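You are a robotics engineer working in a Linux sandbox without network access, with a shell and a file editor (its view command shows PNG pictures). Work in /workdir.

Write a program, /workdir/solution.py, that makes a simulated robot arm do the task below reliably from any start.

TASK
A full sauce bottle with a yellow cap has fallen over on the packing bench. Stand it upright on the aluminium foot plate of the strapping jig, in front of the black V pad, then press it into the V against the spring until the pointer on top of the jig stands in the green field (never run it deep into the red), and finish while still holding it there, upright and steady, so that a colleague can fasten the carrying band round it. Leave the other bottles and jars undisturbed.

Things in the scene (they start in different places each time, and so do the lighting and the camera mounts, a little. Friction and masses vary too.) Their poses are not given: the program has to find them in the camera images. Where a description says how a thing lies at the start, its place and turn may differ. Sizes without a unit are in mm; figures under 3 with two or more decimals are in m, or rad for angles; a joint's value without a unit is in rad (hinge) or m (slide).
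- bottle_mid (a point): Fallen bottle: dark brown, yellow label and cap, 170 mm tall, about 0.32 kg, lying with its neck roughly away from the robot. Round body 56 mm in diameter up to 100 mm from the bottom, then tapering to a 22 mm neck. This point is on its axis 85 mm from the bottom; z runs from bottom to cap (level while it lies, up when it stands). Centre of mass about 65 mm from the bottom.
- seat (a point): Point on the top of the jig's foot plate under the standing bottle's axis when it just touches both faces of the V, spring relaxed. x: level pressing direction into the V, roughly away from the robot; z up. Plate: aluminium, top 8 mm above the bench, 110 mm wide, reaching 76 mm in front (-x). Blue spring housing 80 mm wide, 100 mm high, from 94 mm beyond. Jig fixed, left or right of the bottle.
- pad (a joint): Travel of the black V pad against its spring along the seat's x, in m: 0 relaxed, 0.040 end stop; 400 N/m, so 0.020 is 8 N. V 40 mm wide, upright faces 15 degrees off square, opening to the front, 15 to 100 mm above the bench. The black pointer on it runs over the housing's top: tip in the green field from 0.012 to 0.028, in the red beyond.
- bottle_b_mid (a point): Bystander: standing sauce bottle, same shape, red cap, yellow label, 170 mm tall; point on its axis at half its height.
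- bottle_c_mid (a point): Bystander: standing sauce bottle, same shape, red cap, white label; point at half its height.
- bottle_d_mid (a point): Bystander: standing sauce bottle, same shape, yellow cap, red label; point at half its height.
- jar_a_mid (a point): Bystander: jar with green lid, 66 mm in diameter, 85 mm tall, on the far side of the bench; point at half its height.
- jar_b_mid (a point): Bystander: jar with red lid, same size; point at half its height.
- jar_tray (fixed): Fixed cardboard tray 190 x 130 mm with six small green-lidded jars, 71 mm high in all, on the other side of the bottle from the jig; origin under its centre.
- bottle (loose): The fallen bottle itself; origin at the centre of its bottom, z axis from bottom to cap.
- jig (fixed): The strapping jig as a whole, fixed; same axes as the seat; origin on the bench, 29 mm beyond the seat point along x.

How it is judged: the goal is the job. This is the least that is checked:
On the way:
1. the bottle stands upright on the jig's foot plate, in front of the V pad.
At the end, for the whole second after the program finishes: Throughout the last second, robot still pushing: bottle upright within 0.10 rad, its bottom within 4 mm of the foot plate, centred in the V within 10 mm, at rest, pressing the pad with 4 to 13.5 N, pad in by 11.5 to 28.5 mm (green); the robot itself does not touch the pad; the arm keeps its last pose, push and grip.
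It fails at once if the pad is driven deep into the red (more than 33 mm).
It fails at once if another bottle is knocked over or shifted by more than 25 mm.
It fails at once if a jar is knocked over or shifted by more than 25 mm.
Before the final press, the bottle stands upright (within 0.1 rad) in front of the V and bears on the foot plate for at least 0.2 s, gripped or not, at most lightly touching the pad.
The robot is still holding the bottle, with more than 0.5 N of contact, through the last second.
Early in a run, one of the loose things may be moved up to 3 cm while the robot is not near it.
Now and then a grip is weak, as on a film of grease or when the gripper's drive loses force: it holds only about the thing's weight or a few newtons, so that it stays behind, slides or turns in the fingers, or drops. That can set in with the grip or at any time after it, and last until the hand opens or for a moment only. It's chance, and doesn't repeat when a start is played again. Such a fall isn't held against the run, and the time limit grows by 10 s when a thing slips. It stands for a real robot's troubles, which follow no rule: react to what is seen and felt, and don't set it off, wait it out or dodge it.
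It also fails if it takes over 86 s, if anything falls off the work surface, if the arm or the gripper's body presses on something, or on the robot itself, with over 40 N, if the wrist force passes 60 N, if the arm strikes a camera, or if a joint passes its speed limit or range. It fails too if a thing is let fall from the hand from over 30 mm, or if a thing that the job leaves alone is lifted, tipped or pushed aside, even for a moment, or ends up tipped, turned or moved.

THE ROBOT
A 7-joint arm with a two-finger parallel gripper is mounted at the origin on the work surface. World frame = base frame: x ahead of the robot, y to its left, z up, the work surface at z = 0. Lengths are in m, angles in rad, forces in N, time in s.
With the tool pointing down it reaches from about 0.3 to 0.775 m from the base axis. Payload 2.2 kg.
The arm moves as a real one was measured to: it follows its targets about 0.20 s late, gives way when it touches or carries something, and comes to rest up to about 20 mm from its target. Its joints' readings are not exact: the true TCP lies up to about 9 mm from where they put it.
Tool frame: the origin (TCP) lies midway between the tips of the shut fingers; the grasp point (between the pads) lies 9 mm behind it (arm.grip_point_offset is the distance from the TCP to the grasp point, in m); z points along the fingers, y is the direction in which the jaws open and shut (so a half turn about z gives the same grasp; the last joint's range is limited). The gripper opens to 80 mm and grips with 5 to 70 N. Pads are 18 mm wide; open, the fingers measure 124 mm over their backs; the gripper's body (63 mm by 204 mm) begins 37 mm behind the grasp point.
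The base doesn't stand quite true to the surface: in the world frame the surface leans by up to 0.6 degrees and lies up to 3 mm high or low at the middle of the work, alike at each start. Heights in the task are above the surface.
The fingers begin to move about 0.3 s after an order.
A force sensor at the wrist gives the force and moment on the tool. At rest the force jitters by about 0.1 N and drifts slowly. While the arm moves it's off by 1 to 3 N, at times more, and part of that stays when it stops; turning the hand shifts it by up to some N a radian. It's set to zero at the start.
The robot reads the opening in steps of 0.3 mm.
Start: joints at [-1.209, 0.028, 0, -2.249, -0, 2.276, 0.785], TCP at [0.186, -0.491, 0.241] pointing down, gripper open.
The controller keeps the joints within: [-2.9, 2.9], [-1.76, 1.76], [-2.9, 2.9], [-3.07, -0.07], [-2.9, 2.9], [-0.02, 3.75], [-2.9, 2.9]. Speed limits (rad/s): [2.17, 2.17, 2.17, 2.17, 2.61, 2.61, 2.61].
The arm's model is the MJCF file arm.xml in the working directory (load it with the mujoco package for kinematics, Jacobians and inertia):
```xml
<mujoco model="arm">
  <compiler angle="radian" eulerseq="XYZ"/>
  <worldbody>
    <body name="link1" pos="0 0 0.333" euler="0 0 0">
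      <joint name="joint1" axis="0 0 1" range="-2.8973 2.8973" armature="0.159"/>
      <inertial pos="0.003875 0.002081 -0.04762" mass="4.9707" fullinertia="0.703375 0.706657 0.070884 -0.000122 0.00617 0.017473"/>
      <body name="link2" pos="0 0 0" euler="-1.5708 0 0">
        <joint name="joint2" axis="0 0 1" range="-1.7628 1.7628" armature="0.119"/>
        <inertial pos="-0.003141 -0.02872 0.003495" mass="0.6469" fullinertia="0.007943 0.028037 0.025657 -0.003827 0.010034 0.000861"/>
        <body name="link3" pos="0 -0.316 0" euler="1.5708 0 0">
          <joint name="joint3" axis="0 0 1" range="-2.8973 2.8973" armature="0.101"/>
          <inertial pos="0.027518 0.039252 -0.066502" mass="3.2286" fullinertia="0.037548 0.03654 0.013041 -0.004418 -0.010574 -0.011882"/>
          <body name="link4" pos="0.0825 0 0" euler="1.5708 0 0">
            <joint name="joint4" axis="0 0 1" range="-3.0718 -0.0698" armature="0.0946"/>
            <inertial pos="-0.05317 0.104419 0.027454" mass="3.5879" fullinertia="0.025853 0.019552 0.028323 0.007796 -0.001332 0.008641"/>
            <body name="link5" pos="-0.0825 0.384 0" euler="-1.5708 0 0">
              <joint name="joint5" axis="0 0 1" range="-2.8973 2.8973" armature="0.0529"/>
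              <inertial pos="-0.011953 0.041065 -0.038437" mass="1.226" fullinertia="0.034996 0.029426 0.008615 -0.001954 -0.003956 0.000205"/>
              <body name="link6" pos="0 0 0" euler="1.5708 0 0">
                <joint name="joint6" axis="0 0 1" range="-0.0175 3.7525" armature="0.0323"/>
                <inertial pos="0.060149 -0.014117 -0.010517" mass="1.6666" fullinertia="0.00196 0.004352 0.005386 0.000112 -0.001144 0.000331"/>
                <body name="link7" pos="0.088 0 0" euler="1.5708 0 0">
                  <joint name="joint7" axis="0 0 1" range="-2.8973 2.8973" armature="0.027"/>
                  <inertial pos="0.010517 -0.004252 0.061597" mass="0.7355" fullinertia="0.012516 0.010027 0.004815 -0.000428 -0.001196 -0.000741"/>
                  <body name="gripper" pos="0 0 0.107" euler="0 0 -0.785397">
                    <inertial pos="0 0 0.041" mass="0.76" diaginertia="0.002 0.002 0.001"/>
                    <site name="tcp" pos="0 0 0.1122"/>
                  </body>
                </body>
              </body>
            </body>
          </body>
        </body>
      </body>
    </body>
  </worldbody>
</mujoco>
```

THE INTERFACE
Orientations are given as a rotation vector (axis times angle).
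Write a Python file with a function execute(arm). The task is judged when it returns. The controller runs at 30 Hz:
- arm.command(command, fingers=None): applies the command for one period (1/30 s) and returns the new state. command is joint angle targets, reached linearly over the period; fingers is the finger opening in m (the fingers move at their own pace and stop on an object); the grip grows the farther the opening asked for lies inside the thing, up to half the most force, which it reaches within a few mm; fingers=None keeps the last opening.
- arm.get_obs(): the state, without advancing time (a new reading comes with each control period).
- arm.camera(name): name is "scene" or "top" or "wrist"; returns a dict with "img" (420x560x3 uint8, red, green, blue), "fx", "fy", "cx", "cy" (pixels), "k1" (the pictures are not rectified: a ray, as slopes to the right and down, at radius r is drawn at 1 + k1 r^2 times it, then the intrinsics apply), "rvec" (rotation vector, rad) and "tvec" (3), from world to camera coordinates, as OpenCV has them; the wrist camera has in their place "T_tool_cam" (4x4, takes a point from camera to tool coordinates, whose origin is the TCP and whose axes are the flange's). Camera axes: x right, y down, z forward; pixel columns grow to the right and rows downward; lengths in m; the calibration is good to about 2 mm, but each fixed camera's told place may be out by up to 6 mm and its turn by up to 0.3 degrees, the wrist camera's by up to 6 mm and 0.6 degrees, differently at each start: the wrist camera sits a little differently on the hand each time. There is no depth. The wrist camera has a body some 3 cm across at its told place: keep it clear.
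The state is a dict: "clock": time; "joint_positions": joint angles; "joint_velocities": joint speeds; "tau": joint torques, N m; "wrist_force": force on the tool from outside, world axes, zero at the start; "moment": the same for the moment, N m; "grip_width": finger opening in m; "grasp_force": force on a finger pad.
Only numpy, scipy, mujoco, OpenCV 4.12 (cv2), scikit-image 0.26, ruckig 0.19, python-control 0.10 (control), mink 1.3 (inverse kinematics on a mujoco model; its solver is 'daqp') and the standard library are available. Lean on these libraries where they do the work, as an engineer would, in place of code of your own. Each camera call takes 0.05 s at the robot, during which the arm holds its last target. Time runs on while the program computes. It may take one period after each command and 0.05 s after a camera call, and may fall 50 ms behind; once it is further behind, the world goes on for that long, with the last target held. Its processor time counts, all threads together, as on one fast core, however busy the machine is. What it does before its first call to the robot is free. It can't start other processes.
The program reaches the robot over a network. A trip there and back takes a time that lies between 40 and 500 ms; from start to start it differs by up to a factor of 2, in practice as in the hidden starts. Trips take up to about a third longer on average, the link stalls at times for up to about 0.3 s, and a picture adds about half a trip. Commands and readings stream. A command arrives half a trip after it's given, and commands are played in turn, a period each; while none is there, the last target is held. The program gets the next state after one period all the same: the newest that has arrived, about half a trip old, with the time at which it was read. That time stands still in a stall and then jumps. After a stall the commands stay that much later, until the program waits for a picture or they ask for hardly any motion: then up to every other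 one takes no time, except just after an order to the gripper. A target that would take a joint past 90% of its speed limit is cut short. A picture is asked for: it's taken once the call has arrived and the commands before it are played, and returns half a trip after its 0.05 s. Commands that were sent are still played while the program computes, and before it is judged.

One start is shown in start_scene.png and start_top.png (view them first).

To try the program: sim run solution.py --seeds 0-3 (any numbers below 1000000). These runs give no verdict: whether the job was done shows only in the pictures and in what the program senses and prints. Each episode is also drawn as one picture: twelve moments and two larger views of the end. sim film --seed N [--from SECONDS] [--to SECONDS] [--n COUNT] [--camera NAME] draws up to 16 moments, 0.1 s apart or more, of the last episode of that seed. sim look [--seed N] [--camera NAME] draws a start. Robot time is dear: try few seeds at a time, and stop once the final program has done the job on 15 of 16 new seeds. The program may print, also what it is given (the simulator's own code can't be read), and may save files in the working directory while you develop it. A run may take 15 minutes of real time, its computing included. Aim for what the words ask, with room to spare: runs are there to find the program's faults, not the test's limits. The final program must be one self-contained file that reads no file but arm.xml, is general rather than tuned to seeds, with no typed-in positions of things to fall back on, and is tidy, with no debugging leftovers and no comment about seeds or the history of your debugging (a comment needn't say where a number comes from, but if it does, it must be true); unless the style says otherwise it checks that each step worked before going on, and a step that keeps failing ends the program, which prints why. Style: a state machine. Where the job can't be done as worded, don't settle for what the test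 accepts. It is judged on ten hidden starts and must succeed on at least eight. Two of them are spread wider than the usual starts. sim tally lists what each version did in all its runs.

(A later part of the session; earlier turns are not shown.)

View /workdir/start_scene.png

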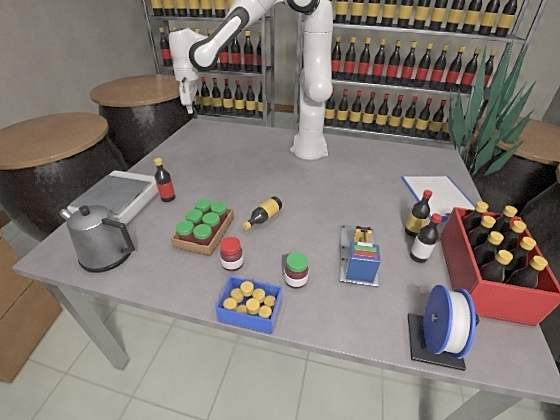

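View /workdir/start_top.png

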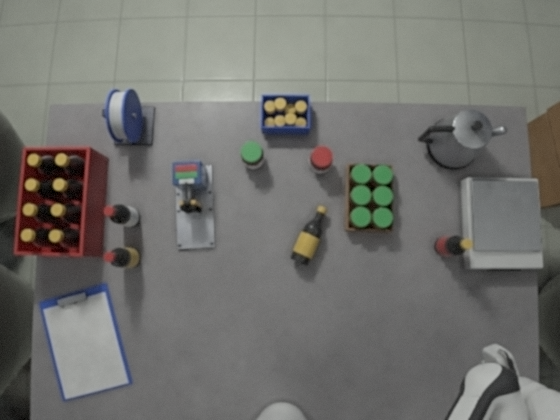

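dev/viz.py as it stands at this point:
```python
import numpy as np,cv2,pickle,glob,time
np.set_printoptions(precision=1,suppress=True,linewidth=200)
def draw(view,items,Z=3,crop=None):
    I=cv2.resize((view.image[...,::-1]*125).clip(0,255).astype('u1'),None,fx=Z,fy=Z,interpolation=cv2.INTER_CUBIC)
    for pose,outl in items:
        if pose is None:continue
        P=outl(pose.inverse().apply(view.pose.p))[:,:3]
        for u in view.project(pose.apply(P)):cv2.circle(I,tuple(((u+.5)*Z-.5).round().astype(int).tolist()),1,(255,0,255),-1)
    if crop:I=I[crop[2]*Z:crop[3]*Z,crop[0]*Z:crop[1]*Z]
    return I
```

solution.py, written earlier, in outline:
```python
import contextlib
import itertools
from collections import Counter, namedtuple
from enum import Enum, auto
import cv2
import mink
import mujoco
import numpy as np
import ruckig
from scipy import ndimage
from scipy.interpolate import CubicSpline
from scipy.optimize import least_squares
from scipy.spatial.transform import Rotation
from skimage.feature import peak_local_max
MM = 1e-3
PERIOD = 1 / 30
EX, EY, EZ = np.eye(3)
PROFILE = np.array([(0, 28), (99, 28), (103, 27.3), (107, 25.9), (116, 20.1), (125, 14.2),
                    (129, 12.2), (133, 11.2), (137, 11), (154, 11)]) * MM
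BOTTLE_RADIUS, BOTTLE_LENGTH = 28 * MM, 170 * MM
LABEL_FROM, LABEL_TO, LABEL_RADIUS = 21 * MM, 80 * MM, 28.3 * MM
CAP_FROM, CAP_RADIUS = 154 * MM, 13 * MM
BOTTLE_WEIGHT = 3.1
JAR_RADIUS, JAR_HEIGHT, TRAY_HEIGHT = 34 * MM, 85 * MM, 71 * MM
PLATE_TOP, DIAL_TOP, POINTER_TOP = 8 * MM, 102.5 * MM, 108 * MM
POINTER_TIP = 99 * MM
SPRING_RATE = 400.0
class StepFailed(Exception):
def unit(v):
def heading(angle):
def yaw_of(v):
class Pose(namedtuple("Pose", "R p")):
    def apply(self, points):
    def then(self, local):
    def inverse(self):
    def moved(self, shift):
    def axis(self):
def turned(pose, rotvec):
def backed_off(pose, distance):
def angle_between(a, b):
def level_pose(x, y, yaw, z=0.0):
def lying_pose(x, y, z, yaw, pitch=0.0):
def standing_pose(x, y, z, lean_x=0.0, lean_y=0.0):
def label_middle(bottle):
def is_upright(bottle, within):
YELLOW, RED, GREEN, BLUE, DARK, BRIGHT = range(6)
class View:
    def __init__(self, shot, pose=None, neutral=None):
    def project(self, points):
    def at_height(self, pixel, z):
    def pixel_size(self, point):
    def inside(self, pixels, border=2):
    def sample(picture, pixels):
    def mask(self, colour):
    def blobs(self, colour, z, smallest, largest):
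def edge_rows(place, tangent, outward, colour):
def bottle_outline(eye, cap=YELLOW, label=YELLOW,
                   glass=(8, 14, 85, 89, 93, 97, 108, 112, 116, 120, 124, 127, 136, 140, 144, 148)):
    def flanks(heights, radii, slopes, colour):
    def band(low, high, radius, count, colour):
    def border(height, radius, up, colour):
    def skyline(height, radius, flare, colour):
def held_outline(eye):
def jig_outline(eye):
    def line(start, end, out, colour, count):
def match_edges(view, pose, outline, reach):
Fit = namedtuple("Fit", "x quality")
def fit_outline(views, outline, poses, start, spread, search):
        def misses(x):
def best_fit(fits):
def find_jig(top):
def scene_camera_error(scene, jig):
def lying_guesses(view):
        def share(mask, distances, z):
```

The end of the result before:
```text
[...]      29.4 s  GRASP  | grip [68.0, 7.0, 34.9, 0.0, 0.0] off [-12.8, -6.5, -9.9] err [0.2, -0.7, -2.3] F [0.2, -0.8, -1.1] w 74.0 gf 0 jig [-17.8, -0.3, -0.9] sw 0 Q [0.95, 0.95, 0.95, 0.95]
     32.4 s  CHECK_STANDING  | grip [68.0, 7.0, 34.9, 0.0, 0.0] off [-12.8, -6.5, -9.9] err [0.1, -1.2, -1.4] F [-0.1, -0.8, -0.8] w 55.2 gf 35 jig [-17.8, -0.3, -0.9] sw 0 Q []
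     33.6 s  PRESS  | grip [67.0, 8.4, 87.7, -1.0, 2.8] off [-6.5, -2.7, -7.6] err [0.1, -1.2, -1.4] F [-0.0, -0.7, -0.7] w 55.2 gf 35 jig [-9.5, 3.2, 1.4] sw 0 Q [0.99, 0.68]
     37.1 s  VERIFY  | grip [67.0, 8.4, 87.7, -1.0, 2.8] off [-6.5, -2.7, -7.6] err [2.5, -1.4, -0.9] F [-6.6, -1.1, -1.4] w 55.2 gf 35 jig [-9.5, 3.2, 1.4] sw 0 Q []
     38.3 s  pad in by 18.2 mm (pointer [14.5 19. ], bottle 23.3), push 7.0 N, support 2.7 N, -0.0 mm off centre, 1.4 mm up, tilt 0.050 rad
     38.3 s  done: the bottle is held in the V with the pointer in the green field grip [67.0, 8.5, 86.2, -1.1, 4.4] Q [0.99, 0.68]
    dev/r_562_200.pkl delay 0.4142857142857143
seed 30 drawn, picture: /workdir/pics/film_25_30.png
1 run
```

```bash
cd /workdir; cat > dev/t18.py <<'E'
import sys;sys.path.insert(0,'.')
from solution import *
from viz import *
for fn in sorted(glob.glob('dev/r_*')):
    P=pickle.load(open(fn,'rb'))['P']
    class Arm:
        i=0
        def get_obs(s):return P[max(s.i-1,0)][2]
        def camera(s,n):s.i+=1;return P[s.i-1][1]
    a=Arm();j=Job(a);j.survey();print(fn)
    for i in range(7,len(P)-2):
        if [p[0] for p in P[i:i+3]]==['wrist','top','scene']:
            a.i=i;t,s=j.measure_held_bottle();b=find_stood_bottle(t,s,j.bystanders);h=j.driver.tool.then(j.grip.pose)
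            f=lambda u:(j.jig.R.T@u)[:2]*1e3
            print('   x %5.1f tilt %.0f'%(j.in_jig()[0]*1e3,j.grip.tilt*1e3),'by hand',f(h.axis),'fused',f(j.bottle.axis),'free',b and f(b.axis), 'cap x',j.jig.inverse().apply(j.bottle.apply(.17*EZ))[0].round(4)*1e3)
E
python dev/t18.py
```

```text
dev/r_534_-237.pkl
   x -43.6 tilt 14 by hand [38.8 47.9] fused [34.9 40.3] free [21.3  7.5] cap x -37.699999999999996
   x -43.8 tilt 13 by hand [40.1 48.1] fused [36.5 40.3] free [20.4  8.9] cap x -37.6
   x -38.5 tilt 53 by hand [-13.   11.8] fused [-8.5 12.2] free [33.4 32.8] cap x -40.0
   x  23.1 tilt 58 by hand [-19.3  12.5] fused [-23.9  11. ] free [189.  106.7] cap x 19.0
dev/r_562_200.pkl
   x -59.3 tilt -44 by hand [ 79.7 265.6] fused [ 79.  253.4] free None cap x -45.900000000000006
   x -18.7 tilt -76 by hand [34.8  2.2] fused [30.6 -6.9] free [ 13.5 -35. ] cap x -13.5
   x  -9.1 tilt 90 by hand [-49.9  -1.5] fused [-48.9  -7. ] free [ 23.5 -25.7] cap x -17.4
   x  23.3 tilt 87 by hand [-48.8  -2. ] fused [-50.6  -5.9] free [-53.  -17.5] cap x 14.7
dev/r_593_-247.pkl
   x -36.0 tilt 47 by hand [ 11.2 -10.9] fused [ 11.4 -12.1] free [84.7  1.6] cap x -34.0
   x -15.1 tilt 55 by hand [ -3.  -18.4] fused [  5.  -20.8] free [61.  -4.3] cap x -14.200000000000001
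   x  24.8 tilt 52 by hand [ -1.2 -16.7] fused [ -9.6 -22.3] free [-74.5 -54.4] cap x 23.099999999999998
dev/r_603_-334.pkl
   x -39.2 tilt 61 by hand [ -9.3 -11.9] fused [ -3.  -11.2] free [49.4 19.5] cap x -39.800000000000004
   x -12.3 tilt 70 by hand [ -9.5 -21. ] fused [-13.3 -17. ] free [44.1 22.6] cap x -14.5
   x  25.8 tilt 73 by hand [-13.5 -18.2] fused [-19.6 -19.4] free [-87.6 -57.5] cap x 22.4
   x  25.5 tilt 74 by hand [-15.9 -19.2] fused [-22.4 -20.7] free [-51.  -35.2] cap x 21.7
dev/r_608_-294.pkl
   x -55.6 tilt 67 by hand [ -8.6 -16.6] fused [ -1.6 -16.7] free [  5.4 -30. ] cap x -55.9
   x -12.8 tilt 70 by hand [ -7.8 -16. ] fused [ -7.4 -22.5] free [ -2.1 -36.1] cap x -14.0
   x  23.9 tilt 60 by hand [  2.5 -13.9] fused [-11.2 -19.9] free [-36.6 -39. ] cap x 22.0
dev/r_615_-303.pkl
   x -33.4 tilt 76 by hand [-13.6  -5.4] fused [-14.2 -10.9] free [33.5 -4.4] cap x -35.9
   x -14.5 tilt 73 by hand [-4.3 -4. ] fused [-6.8 -7.2] free [ 60.3 -30.5] cap x -15.6
   x  22.0 tilt 66 by hand [2.  0.9] fused [-5.4 -5.1] free [-99.7 -89.8] cap x 21.0
dev/r_622_269.pkl
   x -36.1 tilt 71 by hand [ -8.4 -17.7] fused [ -0.8 -23.3] free [ 61.7 -26. ] cap x -36.2
   x -12.8 tilt 78 by hand [ -7.4 -19.1] fused [ -9.  -23.1] free [ 55.9 -35.5] cap x -14.3
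   x  23.2 tilt 85 by hand [-17.7 -18.3] fused [-23.4 -21.9] free [ 78.5 -43.1] cap x 19.2
dev/r_624_200.pkl
   x -36.7 tilt 58 by hand [-0.6 -7.1] fused [ 4.4 -7.9] free [70.2 -2.9] cap x -35.9
   x -12.7 tilt 59 by hand [-10.9  -8.9] fused [-11.   -9.8] free [17.7 -7.3] cap x -14.6
   x  24.8 tilt 58 by hand [-11.6  -6.6] fused [-19.1  -5.2] free None cap x 21.5
```

```bash
cd /workdir; cat > dev/t19.py <<'E'
import sys;sys.path.insert(0,'.')
from solution import *
import solution as S
from viz import *
V=[]
for fn in sorted(glob.glob('dev/r_*')):
    P=pickle.load(open(fn,'rb'))['P'];cam=calibrate_wrist_camera(P[2][1],.0805);nt=View(P[2][1],cam).neutral
    V.append([View(P[i][1],cam,nt) for i in(6,len(P)-3)])
P0=PROFILE.copy()
for dn,db in((0,0),(.15,0),(.1,-.15),(.15,-.15),(0,-.3)):
    S.PROFILE[:]=P0;S.PROFILE[:,1]+=np.interp(P0[:,0],[.107,.133],[db,dn])*MM
    G=np.array([[Job.measure_grip(None,v,GRIP) for v in vs] for vs in V])*1e3;print(dn,db,G.mean(0)[:,:3].ravel(),G.std(0)[:,:3].ravel())
E
python dev/t19.py
```

```text
0 0 [68.5  8.8 64.1 67.6  8.6 63.9] [ 0.7  0.8  5.5  1.4  0.9 11.6]
0.15 0 [68.7  8.9 49.1 67.7  8.8 47.8] [ 0.7  0.7  4.2  1.4  0.8 12.6]
0.1 -0.15 [68.5  8.9 54.8 67.6  8.9 51.5] [ 0.8  0.7  6.2  1.4  1.  13.9]
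0.15 -0.15 [68.6  8.9 50.  67.6  8.8 47.6] [ 0.8  0.7  7.   1.4  1.  16.4]
0 -0.3 [68.3  8.7 66.4 67.4  9.2 55.7] [ 0.8  0.8  8.6  1.5  1.2 12.3]
```

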